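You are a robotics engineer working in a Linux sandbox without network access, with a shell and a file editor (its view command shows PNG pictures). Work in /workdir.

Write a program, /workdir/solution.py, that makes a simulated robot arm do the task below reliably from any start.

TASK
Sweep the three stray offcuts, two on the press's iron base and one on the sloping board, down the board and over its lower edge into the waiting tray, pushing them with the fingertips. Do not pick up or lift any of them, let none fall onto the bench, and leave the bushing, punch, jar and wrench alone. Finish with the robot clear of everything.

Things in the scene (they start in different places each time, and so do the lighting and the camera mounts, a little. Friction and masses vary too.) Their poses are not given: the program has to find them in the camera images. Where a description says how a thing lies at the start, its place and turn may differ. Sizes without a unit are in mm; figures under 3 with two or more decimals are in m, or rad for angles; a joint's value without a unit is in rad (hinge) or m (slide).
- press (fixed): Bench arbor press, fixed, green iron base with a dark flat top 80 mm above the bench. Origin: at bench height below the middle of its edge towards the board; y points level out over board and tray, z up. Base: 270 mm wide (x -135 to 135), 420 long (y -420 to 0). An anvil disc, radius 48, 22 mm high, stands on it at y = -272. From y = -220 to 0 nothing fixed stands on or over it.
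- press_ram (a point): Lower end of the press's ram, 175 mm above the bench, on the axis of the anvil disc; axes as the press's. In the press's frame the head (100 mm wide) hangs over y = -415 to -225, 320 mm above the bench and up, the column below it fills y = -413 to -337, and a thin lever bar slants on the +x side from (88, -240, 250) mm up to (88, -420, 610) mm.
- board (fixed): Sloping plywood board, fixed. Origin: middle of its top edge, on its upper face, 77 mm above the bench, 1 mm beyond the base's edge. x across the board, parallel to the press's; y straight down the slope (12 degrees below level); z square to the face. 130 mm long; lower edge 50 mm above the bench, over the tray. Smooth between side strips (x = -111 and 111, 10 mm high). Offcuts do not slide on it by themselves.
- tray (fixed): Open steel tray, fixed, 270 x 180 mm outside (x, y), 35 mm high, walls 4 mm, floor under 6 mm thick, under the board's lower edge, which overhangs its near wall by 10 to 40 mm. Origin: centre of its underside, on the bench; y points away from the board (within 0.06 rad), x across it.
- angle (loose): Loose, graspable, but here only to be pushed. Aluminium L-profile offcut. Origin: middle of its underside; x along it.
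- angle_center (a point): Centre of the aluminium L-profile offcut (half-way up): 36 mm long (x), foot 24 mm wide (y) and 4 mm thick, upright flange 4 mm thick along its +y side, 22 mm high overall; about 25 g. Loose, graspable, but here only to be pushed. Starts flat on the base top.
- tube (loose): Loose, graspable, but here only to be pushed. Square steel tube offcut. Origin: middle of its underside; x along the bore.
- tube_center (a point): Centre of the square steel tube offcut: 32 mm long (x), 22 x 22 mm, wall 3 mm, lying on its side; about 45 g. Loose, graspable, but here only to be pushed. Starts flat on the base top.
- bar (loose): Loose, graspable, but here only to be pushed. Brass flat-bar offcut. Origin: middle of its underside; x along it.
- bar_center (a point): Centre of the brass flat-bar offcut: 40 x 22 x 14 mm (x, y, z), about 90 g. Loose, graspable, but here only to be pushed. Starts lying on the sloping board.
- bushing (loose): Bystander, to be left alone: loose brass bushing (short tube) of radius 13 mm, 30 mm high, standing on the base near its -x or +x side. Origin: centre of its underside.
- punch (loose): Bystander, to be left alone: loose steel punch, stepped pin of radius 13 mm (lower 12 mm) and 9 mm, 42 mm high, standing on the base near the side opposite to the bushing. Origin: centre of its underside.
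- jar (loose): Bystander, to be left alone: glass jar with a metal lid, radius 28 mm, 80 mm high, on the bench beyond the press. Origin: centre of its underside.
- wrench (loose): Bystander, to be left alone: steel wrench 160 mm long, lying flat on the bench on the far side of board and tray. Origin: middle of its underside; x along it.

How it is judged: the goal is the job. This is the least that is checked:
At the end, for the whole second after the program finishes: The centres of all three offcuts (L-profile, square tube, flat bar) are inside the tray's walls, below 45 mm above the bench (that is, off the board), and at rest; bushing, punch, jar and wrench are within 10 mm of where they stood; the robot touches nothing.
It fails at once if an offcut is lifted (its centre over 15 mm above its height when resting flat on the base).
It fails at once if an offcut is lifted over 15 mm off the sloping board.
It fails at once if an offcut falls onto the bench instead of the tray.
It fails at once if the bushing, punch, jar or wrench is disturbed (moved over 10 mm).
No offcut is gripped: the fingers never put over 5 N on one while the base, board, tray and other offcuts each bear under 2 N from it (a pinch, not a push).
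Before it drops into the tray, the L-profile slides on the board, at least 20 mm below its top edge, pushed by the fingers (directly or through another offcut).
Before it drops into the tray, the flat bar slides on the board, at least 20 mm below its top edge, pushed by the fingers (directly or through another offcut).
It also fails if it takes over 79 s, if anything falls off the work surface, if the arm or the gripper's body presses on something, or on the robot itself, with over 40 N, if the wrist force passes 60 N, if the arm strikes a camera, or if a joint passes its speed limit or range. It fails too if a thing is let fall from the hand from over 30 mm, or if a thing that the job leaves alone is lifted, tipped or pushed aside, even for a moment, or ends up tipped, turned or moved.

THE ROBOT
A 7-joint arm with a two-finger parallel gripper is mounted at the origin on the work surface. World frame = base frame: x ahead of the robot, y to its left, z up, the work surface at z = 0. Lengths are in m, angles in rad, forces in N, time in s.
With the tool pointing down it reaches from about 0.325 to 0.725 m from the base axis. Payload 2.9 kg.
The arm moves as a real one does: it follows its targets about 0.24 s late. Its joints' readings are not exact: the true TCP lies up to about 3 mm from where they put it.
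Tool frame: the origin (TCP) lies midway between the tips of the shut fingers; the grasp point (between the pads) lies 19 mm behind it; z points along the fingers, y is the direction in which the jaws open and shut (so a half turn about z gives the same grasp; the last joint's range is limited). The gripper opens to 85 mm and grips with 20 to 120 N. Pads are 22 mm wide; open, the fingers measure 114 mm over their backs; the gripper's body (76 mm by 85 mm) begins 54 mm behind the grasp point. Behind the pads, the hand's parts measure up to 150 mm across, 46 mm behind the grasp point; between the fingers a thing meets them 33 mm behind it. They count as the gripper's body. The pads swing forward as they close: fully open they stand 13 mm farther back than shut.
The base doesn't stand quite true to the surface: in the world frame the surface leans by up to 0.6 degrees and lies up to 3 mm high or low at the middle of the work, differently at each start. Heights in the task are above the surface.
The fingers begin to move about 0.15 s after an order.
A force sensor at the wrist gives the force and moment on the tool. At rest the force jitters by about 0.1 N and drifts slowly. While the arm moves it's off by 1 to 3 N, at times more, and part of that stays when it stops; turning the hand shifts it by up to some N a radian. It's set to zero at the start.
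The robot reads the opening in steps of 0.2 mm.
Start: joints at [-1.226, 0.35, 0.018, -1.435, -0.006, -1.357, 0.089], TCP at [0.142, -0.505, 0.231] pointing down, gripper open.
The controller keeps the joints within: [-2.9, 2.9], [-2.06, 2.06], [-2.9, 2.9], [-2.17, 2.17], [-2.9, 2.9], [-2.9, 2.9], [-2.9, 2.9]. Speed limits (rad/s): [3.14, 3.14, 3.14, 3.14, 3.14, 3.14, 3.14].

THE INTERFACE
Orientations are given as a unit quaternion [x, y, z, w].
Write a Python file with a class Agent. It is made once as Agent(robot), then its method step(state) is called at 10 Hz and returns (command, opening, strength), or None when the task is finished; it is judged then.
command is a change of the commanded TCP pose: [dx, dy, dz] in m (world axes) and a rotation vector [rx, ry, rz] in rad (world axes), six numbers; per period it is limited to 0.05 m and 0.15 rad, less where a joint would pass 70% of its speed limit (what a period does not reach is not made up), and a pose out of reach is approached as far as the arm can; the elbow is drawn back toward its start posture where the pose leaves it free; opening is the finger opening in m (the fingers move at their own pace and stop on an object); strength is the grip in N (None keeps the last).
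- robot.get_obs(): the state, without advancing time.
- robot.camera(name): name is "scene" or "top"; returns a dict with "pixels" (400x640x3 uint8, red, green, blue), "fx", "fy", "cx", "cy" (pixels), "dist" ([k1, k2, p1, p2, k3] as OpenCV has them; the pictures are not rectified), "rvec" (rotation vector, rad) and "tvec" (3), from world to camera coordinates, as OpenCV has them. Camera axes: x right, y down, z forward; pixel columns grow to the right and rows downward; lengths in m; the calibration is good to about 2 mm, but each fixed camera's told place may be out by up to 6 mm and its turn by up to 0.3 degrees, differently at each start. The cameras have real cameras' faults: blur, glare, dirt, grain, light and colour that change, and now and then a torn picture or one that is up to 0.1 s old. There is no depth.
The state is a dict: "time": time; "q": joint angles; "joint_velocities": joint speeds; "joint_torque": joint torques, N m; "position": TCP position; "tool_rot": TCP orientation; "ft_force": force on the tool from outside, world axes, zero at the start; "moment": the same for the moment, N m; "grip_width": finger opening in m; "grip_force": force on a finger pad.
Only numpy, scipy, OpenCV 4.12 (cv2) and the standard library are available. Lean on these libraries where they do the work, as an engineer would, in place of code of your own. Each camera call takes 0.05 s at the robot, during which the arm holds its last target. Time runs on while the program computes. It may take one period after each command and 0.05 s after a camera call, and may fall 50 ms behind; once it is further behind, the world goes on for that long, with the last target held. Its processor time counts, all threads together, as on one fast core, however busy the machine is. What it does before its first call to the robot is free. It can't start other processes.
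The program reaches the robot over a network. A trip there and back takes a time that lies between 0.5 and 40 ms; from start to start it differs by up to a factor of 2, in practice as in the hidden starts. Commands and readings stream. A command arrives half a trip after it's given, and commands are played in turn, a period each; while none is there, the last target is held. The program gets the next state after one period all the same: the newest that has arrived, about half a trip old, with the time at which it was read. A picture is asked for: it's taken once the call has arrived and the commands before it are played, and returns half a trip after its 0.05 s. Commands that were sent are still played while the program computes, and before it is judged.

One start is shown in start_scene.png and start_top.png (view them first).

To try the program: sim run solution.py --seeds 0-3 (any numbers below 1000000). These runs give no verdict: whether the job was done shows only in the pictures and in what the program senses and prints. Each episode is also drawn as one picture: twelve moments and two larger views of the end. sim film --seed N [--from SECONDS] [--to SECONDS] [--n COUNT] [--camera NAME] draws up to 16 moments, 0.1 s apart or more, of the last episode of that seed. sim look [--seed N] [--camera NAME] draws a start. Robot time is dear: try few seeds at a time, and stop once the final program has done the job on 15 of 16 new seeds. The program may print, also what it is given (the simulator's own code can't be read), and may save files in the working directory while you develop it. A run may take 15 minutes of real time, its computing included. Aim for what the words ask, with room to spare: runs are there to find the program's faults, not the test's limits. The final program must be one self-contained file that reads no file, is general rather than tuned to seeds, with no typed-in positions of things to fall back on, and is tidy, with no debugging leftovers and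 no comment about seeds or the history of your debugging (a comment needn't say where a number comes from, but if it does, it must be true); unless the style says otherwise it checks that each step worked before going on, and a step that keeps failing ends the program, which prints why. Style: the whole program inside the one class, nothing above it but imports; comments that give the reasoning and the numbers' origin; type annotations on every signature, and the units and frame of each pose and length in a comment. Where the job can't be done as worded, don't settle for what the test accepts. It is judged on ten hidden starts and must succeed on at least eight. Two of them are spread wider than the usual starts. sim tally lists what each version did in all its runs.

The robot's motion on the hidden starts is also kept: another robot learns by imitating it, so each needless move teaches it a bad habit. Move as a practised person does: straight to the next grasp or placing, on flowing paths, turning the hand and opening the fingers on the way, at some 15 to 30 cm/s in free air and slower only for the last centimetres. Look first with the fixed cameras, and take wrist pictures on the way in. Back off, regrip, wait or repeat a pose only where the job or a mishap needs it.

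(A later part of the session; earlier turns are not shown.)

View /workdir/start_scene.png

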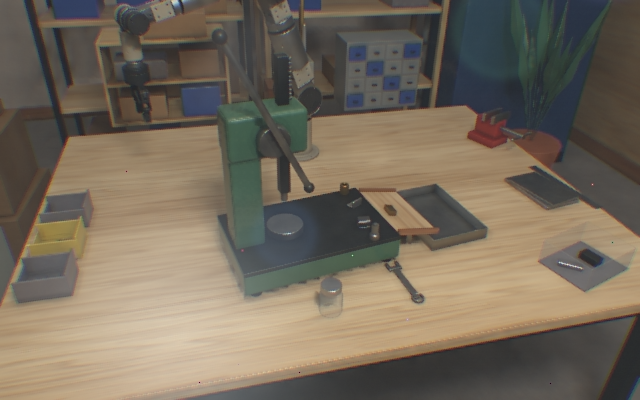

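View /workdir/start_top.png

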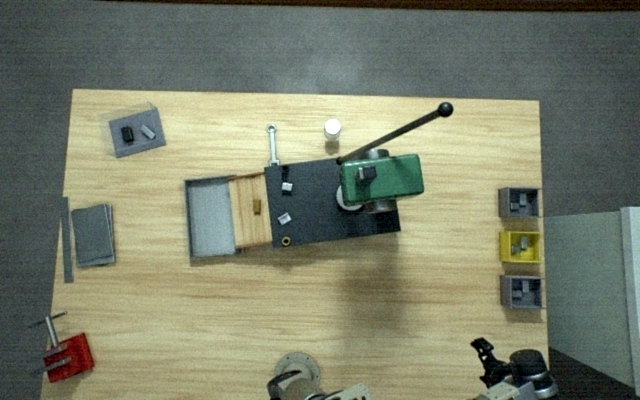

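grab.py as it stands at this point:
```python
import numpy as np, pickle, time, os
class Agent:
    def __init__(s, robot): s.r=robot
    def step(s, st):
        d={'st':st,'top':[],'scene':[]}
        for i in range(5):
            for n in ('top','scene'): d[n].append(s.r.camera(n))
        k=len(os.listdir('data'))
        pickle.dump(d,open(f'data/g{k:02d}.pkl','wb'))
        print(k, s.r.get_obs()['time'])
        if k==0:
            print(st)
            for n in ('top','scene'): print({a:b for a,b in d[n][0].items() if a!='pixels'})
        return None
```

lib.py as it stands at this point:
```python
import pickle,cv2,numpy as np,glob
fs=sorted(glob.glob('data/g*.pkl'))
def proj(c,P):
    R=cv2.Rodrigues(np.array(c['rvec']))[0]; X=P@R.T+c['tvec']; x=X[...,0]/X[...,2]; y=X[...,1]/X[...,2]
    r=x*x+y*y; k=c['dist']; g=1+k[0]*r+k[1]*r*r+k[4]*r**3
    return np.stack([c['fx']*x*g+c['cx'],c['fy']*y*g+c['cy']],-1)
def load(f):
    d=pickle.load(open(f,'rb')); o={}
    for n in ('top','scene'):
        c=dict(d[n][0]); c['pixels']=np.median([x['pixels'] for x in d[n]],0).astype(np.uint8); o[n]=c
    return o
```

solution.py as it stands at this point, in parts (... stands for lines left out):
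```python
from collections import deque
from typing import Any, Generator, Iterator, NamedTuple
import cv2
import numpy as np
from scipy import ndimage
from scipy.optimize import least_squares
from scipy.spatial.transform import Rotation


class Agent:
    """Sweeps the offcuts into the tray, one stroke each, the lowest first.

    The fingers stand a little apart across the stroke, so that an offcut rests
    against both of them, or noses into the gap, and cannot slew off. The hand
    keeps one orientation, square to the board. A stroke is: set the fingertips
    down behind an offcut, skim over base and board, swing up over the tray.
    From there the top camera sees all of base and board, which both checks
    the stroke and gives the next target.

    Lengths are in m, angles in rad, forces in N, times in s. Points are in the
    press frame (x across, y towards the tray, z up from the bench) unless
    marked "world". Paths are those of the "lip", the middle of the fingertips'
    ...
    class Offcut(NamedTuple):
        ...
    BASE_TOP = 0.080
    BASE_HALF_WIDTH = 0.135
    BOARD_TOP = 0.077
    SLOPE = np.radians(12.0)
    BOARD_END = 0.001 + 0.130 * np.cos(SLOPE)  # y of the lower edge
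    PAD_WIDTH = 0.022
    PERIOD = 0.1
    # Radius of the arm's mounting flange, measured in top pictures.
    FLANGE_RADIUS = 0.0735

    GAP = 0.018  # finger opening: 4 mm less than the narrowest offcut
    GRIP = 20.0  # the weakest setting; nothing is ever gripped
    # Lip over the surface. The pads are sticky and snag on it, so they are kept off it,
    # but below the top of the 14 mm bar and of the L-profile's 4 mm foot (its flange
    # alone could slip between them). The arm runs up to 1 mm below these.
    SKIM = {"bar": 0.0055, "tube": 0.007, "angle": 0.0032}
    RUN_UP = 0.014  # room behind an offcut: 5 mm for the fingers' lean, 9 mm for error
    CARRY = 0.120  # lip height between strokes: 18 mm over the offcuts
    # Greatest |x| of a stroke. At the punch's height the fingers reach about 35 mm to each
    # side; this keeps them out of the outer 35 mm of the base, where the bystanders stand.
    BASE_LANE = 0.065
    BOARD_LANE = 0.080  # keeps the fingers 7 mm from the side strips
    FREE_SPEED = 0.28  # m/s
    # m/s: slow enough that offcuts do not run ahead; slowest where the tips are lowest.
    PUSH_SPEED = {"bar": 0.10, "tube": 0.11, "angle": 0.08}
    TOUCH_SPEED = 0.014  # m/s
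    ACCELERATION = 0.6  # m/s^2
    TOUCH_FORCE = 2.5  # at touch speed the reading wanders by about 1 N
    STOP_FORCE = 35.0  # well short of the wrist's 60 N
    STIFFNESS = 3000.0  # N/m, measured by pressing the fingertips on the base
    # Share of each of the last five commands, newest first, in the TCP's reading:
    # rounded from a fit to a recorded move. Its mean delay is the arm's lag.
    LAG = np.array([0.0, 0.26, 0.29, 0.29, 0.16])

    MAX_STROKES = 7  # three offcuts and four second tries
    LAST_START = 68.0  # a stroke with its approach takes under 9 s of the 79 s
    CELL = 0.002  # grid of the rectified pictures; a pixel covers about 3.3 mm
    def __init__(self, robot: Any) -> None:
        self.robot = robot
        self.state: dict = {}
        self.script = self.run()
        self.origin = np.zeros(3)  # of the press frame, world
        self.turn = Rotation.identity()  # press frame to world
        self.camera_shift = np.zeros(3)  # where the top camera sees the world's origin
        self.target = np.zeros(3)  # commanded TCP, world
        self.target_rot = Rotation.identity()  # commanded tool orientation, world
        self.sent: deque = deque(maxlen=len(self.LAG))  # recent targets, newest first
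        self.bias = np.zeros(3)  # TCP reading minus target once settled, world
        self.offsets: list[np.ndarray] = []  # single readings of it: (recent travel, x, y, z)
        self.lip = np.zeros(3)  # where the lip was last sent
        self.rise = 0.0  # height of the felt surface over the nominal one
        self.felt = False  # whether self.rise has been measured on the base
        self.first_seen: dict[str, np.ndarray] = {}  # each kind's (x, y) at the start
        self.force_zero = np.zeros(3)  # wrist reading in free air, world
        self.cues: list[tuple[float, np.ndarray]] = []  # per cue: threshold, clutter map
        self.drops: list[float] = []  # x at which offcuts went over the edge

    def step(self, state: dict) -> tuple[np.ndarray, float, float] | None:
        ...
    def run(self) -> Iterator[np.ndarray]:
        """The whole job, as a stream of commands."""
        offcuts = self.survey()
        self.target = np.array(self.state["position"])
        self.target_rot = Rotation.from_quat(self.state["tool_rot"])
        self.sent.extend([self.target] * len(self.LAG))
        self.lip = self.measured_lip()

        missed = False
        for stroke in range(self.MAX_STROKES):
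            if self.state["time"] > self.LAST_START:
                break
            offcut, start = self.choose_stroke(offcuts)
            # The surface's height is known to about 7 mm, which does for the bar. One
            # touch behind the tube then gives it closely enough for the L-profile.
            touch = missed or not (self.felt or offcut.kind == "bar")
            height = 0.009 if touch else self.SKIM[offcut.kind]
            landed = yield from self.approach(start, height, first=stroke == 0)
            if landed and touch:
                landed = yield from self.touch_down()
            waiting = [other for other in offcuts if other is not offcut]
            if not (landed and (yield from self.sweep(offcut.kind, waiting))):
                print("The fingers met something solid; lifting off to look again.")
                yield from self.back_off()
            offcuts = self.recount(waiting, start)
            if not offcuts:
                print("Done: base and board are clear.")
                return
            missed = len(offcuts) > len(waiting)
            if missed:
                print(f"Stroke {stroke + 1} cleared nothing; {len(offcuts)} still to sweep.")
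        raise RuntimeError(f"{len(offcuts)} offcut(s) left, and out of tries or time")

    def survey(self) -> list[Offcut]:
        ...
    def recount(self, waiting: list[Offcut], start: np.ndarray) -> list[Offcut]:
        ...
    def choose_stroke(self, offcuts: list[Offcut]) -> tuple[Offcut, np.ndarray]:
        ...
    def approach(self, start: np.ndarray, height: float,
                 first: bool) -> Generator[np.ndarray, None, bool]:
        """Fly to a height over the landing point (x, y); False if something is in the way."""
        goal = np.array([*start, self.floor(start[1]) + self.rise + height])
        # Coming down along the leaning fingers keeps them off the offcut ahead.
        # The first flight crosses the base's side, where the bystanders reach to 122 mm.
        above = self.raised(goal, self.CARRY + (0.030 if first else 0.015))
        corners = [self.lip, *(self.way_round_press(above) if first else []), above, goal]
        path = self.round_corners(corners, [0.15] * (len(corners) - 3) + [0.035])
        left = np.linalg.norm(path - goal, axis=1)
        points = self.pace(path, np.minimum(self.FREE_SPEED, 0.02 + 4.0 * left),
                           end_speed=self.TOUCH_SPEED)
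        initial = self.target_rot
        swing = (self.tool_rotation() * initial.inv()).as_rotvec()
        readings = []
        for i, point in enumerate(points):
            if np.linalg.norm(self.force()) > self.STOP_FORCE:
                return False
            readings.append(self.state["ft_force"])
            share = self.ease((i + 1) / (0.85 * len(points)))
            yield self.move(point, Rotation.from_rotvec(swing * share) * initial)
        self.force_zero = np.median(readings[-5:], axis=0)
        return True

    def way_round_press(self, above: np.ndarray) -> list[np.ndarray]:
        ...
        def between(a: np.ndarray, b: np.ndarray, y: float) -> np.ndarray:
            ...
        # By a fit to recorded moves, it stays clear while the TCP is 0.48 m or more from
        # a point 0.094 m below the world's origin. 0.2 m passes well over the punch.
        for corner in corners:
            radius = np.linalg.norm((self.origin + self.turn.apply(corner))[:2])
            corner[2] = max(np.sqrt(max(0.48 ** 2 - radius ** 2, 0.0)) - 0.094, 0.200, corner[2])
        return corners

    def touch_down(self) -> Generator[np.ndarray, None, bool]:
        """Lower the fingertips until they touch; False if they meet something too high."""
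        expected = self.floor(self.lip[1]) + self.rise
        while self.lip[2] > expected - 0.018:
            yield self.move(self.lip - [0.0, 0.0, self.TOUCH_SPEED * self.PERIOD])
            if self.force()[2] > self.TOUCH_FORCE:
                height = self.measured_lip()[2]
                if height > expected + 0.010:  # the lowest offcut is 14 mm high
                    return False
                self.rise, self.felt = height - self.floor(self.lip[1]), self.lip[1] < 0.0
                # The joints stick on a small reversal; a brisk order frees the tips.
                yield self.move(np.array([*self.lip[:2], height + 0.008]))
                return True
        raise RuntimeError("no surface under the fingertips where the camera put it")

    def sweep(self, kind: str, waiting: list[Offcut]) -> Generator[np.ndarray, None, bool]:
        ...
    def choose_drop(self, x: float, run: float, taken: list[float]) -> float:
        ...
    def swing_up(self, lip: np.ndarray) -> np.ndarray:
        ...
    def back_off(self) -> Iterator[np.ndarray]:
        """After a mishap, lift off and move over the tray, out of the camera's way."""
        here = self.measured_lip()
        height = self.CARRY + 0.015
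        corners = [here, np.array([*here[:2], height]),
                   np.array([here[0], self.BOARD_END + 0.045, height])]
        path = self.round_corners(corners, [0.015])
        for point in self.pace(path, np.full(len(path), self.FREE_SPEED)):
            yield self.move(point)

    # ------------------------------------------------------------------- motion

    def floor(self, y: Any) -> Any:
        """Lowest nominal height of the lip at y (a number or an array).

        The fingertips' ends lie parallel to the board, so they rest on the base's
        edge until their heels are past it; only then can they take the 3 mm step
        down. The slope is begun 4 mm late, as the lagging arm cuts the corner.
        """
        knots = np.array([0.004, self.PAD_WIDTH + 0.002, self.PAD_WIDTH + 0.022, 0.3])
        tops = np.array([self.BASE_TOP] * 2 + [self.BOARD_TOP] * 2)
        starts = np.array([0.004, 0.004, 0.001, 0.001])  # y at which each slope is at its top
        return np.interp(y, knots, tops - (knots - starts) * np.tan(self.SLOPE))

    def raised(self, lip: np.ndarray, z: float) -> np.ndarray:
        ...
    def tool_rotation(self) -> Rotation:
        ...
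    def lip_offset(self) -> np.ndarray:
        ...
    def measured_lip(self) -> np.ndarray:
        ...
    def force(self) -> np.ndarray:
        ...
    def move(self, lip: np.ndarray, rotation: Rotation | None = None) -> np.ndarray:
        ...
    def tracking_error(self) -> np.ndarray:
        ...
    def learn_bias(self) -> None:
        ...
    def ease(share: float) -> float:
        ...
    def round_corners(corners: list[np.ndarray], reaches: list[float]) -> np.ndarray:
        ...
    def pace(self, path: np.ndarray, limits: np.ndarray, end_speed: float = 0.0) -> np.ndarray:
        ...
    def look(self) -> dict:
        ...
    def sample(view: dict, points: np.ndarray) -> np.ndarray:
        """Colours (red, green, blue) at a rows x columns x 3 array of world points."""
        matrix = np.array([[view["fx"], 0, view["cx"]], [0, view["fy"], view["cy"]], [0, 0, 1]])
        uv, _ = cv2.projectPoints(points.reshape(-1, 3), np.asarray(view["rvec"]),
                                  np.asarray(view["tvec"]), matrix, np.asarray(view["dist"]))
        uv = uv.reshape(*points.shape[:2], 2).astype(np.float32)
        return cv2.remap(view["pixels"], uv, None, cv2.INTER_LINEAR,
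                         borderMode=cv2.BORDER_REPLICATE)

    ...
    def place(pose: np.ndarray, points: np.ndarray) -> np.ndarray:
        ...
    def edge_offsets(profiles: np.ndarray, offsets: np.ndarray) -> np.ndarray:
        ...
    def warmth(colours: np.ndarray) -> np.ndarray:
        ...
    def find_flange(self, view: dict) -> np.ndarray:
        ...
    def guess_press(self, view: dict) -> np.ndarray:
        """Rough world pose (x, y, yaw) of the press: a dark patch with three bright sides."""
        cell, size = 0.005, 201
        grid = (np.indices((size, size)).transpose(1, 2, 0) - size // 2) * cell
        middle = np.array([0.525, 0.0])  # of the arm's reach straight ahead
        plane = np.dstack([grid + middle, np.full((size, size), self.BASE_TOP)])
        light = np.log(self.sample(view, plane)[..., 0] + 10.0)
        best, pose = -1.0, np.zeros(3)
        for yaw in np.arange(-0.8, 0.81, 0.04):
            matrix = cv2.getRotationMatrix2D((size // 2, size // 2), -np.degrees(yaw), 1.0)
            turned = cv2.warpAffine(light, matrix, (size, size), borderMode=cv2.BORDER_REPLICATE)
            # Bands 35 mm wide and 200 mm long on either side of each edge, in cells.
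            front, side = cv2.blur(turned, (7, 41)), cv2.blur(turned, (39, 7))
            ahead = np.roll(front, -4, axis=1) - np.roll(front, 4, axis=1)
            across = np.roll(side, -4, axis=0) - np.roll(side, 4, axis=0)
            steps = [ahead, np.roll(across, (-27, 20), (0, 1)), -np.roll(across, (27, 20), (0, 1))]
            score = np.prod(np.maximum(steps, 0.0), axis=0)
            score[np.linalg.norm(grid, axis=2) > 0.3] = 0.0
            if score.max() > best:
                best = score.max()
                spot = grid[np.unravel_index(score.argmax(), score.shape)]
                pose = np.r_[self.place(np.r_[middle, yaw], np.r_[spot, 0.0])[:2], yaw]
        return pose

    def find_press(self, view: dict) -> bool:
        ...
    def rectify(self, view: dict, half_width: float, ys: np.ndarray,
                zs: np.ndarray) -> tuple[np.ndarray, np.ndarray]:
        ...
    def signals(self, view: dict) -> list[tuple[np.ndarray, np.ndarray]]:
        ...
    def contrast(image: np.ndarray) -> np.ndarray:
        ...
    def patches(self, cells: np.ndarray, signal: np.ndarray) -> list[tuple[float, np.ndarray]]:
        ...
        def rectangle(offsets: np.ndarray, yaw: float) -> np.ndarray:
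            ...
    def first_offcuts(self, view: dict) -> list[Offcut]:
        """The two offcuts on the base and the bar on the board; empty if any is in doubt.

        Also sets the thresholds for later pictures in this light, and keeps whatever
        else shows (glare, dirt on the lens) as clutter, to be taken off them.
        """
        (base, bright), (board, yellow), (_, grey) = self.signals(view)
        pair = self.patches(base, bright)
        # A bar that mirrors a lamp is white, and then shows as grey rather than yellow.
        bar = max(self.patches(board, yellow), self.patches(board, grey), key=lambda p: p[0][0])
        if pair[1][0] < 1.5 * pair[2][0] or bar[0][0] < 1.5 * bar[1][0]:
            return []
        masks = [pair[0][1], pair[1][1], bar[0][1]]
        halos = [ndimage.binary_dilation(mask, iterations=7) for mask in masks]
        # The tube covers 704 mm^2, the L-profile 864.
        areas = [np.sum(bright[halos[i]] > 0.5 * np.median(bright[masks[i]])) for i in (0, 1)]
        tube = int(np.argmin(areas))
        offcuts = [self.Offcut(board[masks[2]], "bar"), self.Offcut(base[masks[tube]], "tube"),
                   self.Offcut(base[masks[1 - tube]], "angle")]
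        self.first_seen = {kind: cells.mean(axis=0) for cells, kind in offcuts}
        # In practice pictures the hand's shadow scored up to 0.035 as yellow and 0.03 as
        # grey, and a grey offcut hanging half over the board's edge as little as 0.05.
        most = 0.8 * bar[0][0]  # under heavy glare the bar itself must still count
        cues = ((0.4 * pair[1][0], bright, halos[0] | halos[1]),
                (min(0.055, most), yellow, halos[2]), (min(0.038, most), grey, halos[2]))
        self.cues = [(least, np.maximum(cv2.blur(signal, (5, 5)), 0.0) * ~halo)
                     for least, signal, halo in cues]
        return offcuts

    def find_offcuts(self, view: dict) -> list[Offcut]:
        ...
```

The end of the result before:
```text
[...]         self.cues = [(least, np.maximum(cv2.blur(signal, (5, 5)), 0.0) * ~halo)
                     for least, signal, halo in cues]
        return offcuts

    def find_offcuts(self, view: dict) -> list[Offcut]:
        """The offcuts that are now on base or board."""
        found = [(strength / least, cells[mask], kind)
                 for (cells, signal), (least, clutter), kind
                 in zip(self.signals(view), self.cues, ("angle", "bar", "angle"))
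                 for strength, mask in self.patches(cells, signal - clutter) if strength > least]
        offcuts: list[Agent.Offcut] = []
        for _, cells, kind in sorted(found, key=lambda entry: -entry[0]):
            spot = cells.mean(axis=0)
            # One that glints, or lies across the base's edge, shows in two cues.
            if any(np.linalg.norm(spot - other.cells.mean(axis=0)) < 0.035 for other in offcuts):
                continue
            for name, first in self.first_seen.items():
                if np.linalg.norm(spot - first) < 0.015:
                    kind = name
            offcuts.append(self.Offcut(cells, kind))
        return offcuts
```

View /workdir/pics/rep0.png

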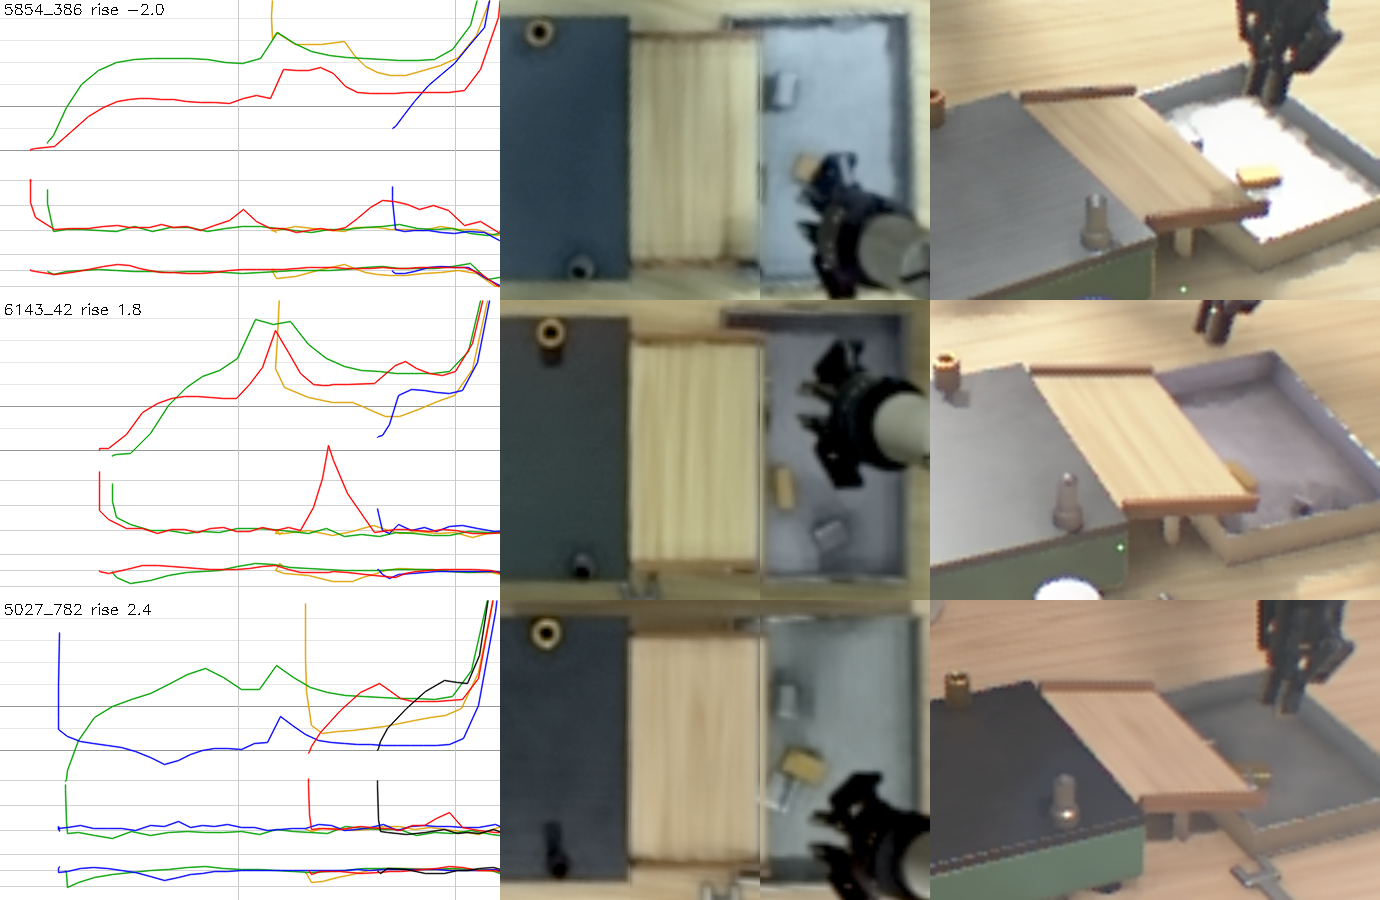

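```bash
cd /workdir; python3 - <<'E'
exec(open('ed.py').read())
rep("one stroke each, the lowest first.","one stroke each: bar, tube, L-profile.")
rep('''A stroke is: set the fingertips
    down behind an offcut, skim over base and board, swing up over the tray.''','''A stroke is: lower the fingertips
    behind an offcut, skim over base and board, and swing up over the tray.''')
rep("The arm runs up to 1 mm below these.","The arm runs about 1 mm below these.")
rep("# N/m, measured by pressing the fingertips on the base","# N/m, roughly, from pressing the fingertips on the base")
rep("the hand's shadow scored up to 0.035 as yellow and 0.03 as\n        # grey,","a cleared board scored up to 0.035 as yellow and 0.03 as\n        # grey,")
rep('''        self.rise = 0.0  # height of the felt surface over the nominal one
        self.felt = False  # whether self.rise has been measured on the base
''','''        self.rise = 0.0  # height of the true surface over the nominal one, for this stroke
        self.base_rise: float | None = None  # the same as felt on the base, once it has been
''')
rep('''            touch = missed or not (self.felt or offcut.kind == "bar")
''','''            # After a miss the height is felt afresh, where it is needed.
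            touch = missed or (self.base_rise is None and offcut.kind != "bar")
            self.rise = self.base_rise or 0.0
''')
rep("yield from self.touch_down()","yield from self.touch_down(offcut.kind)")
rep('''def touch_down(self) -> Generator[np.ndarray, None, bool]:
        """Lower the fingertips until they touch; False if they meet something too high."""''','''def touch_down(self, kind: str) -> Generator[np.ndarray, None, bool]:
        """Feel the surface behind a kind of offcut; False if the tips meet something too high."""''')
between("                self.rise, self.felt =","                return True\n        raise",'''                self.rise = height - self.floor(self.lip[1])
                if self.lip[1] < 0.0:
                    self.base_rise = self.rise
                # The joints stick on a small reversal; one order past the mark frees the tips.
                yield self.move(np.array([*self.lip[:2], height + self.SKIM[kind] + 0.002]))
''')
rep("        height = self.CARRY + 0.015\n","        height = max(self.CARRY + 0.015, here[2])\n")
rep('''        # Coming down along the leaning fingers keeps them off the offcut ahead.
        # The first flight crosses''','''        # Coming down along the leaning fingers keeps them off the offcut ahead. The
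        # first flight crosses''')
rep("        left = np.linalg.norm(path - goal, axis=1)\n","        left = np.linalg.norm(path - goal, axis=1)  # the last 65 mm are slowed in proportion\n")
rep("# the lowest offcut is 14 mm high","# beyond any error: this is an offcut's top")
rep('''        """Rough world pose (x, y, yaw) of the press: a dark patch with three bright sides."""
        cell, size = 0.005, 201
''','''        """Rough world pose (x, y, yaw) of the press: a dark patch with three bright sides."""
        cell, size = 0.005, 201  # a square metre of the base top's plane
''')
rep("            # Bands 35 mm wide and 200 mm long on either side of each edge, in cells.","            # Bands 35 mm wide and 200 mm long on either side of each edge, in cells. The\n            # side edges' middles lie 135 mm (27) across and 100 mm (20) behind the origin.")
rep("def floor(self, y: Any) -> Any:","def floor(self, y: float | np.ndarray) -> float | np.ndarray:")
rep('''        """Colours (red''','''        """Colours (red''')
save()
E
awk 'length>100' solution.py; sed -n '/def touch_down/,/def tracking_error/p' solution.py; sim run solution.py --seeds 100-107 | grep -v drawn
```

```text
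    def touch_down(self, kind: str) -> Generator[np.ndarray, None, bool]:
        """Feel the surface behind a kind of offcut; False if the tips meet something too high."""
        expected = self.floor(self.lip[1]) + self.rise
        while self.lip[2] > expected - 0.018:
            yield self.move(self.lip - [0.0, 0.0, self.TOUCH_SPEED * self.PERIOD])
            if self.force()[2] > self.TOUCH_FORCE:
                height = self.measured_lip()[2]
                if height > expected + 0.010:  # beyond any error: this is an offcut's top
                    return False
                self.rise = height - self.floor(self.lip[1])
                if self.lip[1] < 0.0:
                    self.base_rise = self.rise
                # The joints stick on a small reversal; one order past the mark frees the tips.
                yield self.move(np.array([*self.lip[:2], height + self.SKIM[kind] + 0.002]))
                return True
        raise RuntimeError("no surface under the fingertips where the camera put it")

    def sweep(self, kind: str, waiting: list[Offcut]) -> Generator[np.ndarray, None, bool]:
        """Push a kind of offcut to beyond the board's edge and swing up; False on a jam.

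        Room is left in the tray for the offcuts that are still waiting.
        """
        x, y = self.lip[:2]
        ys = np.arange(y, self.BOARD_END + 0.010, 0.001)
        veer_from = max(y + 0.030, 0.0)  # once the offcut is seated and past the others
        lanes = [other.cells[:, 0].mean() for other in waiting]
        drop = self.choose_drop(x, self.BOARD_END - veer_from, self.drops + lanes)
        xs = np.interp(ys, [min(veer_from, self.BOARD_END), self.BOARD_END], [x, drop])
        skim = np.column_stack([xs, ys, self.floor(ys) + self.rise + self.SKIM[kind]])
        path = np.vstack([skim, self.swing_up(skim[-1])[1:]])
        speeds = np.full(len(path), self.FREE_SPEED)
        speeds[:len(skim)] = self.PUSH_SPEED[kind]
        relief = 0.0  # extra height that keeps the tips from scraping
        for point in self.pace(path, speeds):
            force = self.force()
            if np.linalg.norm(force) > self.STOP_FORCE:
                return False
            # The reading is off by up to 3 N in motion. A third of any excess is given
            # way to each period, as the arm answers about three periods late.
            relief = 0.95 * relief + max(force[2] - 3.0, 0.0) / self.STIFFNESS / 3
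            # Tips that are held back must not be lowered to where the slope will be.
            held = max(-self.turn.inv().apply(self.tracking_error())[1], 0.0)
            wait = self.floor(point[1] - held) - self.floor(point[1])
            yield self.move(point + [0.0, 0.0, relief + wait])
        self.drops.append(drop)
        return True

    def choose_drop(self, x: float, run: float, taken: list[float]) -> float:
        """The x at which to cross the lower edge, away from those taken, so as not to pile up.

        Veering by 1 in 5 over the run (m) keeps an offcut seated; 45 mm, their
        greatest length, is all the spacing that is needed.
        """
        choices = x + np.linspace(-0.2, 0.2, 21) * max(run, 0.0)
        spacing = np.full(len(choices), 0.045)
        for other in taken:
            spacing = np.minimum(spacing, np.abs(choices - other))
        outside = np.maximum(np.abs(choices) - self.BASE_LANE, 0.0)
        return float(choices[np.argmax(spacing - 0.3 * np.abs(choices - x) - 2.0 * outside)])

    def swing_up(self, lip: np.ndarray) -> np.ndarray:
        """Follow-through from the lip point at the board's edge up to carrying height."""
        ahead = lip + [0.0, 0.022, 0.0]  # the pads' heels are then past the edge too
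        return self.round_corners([lip, ahead, self.raised(ahead, self.CARRY)], [0.020])

    def back_off(self) -> Iterator[np.ndarray]:
        """After a mishap, lift off and move over the tray, out of the camera's way."""
        here = self.measured_lip()
        height = max(self.CARRY + 0.015, here[2])
        corners = [here, np.array([*here[:2], height]),
                   np.array([here[0], self.BOARD_END + 0.045, height])]
        path = self.round_corners(corners, [0.015])
        for point in self.pace(path, np.full(len(path), self.FREE_SPEED)):
            yield self.move(point)

    # ------------------------------------------------------------------- motion

    def floor(self, y: float | np.ndarray) -> float | np.ndarray:
        """Lowest nominal height of the lip at y (a number or an array).

        The fingertips' ends lie parallel to the board, so they rest on the base's
        edge until their heels are past it; only then can they take the 3 mm step
        down. The slope is begun 4 mm late, as the lagging arm cuts the corner.
        """
        knots = np.array([0.004, self.PAD_WIDTH + 0.002, self.PAD_WIDTH + 0.022, 0.3])
        tops = np.array([self.BASE_TOP] * 2 + [self.BOARD_TOP] * 2)
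        starts = np.array([0.004, 0.004, 0.001, 0.001])  # y at which each slope is at its top
        return np.interp(y, knots, tops - (knots - starts) * np.tan(self.SLOPE))

    def raised(self, lip: np.ndarray, z: float) -> np.ndarray:
        """The point at height z that a lip point reaches by drawing back along the fingers."""
        return lip + (z - lip[2]) * np.array([0.0, np.tan(self.SLOPE), 1.0])

    def tool_rotation(self) -> Rotation:
        """World orientation: fingers square to the board, jaws along the press's x."""
        # Of the two such orientations, the one nearer the start (tool y along -x).
        down = Rotation.from_matrix([[0, -1, 0], [-1, 0, 0], [0, 0, -1]])
        return self.turn * Rotation.from_euler("x", -self.SLOPE) * down

    def lip_offset(self) -> np.ndarray:
        """From the TCP to the lip: half a pad's width down the slope."""
        return self.PAD_WIDTH / 2 * np.array([0.0, np.cos(self.SLOPE), -np.sin(self.SLOPE)])

    def measured_lip(self) -> np.ndarray:
        return self.turn.inv().apply(self.state["position"] - self.origin) + self.lip_offset()

    def force(self) -> np.ndarray:
        """Contact force on the tool, world axes."""
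        return self.state["ft_force"] - self.force_zero

    def move(self, lip: np.ndarray, rotation: Rotation | None = None) -> np.ndarray:
        """The command that sends the lip to a point, and the tool to a world orientation."""
        self.learn_bias()
        rotation = self.target_rot if rotation is None else rotation
        target = self.origin + self.turn.apply(lip - self.lip_offset()) - self.bias
        command = np.r_[target - self.target, (rotation * self.target_rot.inv()).as_rotvec()]
        self.lip, self.target, self.target_rot = lip, target, rotation
        self.sent.appendleft(target)
        return command

    def tracking_error(self) -> np.ndarray:
seed 100: ran (19.22 s)
  peaks (forces smoothed over 0.04 s; joint_speed as a share of its limit): {'wrist_N': 5.96, 'joint_speed': 0.3}
  printed:
    Done: base and board are clear.
seed 101: ran (18.9 s, 0.06 s of it while the program computed)
  peaks (forces smoothed over 0.04 s; joint_speed as a share of its limit): {'wrist_N': 7.85, 'joint_speed': 0.29}
  printed:
    Done: base and board are clear.
seed 102: ran (18.61 s, 0.18 s of it while the program computed)
  peaks (forces smoothed over 0.04 s; joint_speed as a share of its limit): {'wrist_N': 8.24, 'joint_speed': 0.35}
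  printed:
    Done: base and board are clear.
seed 103: ran (18.84 s)
  peaks (forces smoothed over 0.04 s; joint_speed as a share of its limit): {'wrist_N': 10.3, 'joint_speed': 0.32}
  printed:
    Done: base and board are clear.
seed 104: ran (18.93 s)
  peaks (forces smoothed over 0.04 s; joint_speed as a share of its limit): {'wrist_N': 5.07, 'joint_speed': 0.28}
  printed:
    Done: base and board are clear.
seed 105: ran (1.92 s)
  peaks (forces smoothed over 0.04 s; joint_speed as a share of its limit): {'wrist_N': 0.01, 'joint_speed': 0.0}
  printed:
    Stopped: the press and three offcuts could not be made out
seed 106: ran (32.67 s)
  peaks (forces smoothed over 0.04 s; joint_speed as a share of its limit): {'wrist_N': 11.66, 'joint_speed': 0.29}
  printed:
    Stroke 3 cleared nothing; 1 still to sweep.
    Stroke 4 cleared nothing; 1 still to sweep.
    Stroke 5 cleared nothing; 1 still to sweep.
    Stroke 6 cleared nothing; 1 still to sweep.
    Stroke 7 cleared nothing; 1 still to sweep.
    Stopped: 1 offcut(s) left, and out of tries or time
seed 107: ran (19.08 s, 0.05 s of it while the program computed)
  peaks (forces smoothed over 0.04 s; joint_speed as a share of its limit): {'wrist_N': 10.29, 'joint_speed': 0.32}
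  printed:
    Done: base and board are clear.
8 run
```

```bash
cd /workdir; ls -t pics | head -9; cp pics/film_*_106.png pics/f106.png; sim run grab.py --seeds 105 | tail -3;  sim run grab.py --seeds 106 | tail -3; python3 tv.py 2>&1 | tail -3; python3 - <<'E'
from lib import *
cv2.imwrite('pics/s.png',np.vstack([np.hstack([cv2.resize(load(f)[n]['pixels'][:,:,::-1],None,fx=1.5,fy=1.5,interpolation=cv2.INTER_CUBIC) for n in('top','scene')]) for f in fs[-2:]]))
E
```

View /workdir/pics/s.png

View /workdir/pics/f106.png

```text
film_94_107.png
film_94_106.png
film_94_104.png
film_94_103.png
film_94_102.png
film_94_101.png
film_94_100.png
rep0.png
film_86_7.png
  printed:
    60 0.525
1 run
  printed:
    61 0.5333
1 run
60 False 3 [ 0.6 -0.2 -0.1] [ 5.8 11.6] [(-19, 36), (-23, -145), (-43, -45)] ['32.8 25.8 16.8', '0.069 0.02 0.013', '0.023 0.016 0.011'] 0.12 0.03
61 True 3 [ 0.55 -0.08  0.18] [ 1.5 -2. ] [(-33, 64), (60, -71), (-49, -41)] ['59.7 39.1 1.99', '0.119 0.024 0.011', '0.022 0.019 0.014'] 0.10 0.03
[-1.93361758 -0.03324333  0.09012619  0.44477038] [8.43095231 5.96529671 3.95953295 4.44187803] [8.62969169 4.24432128]
```

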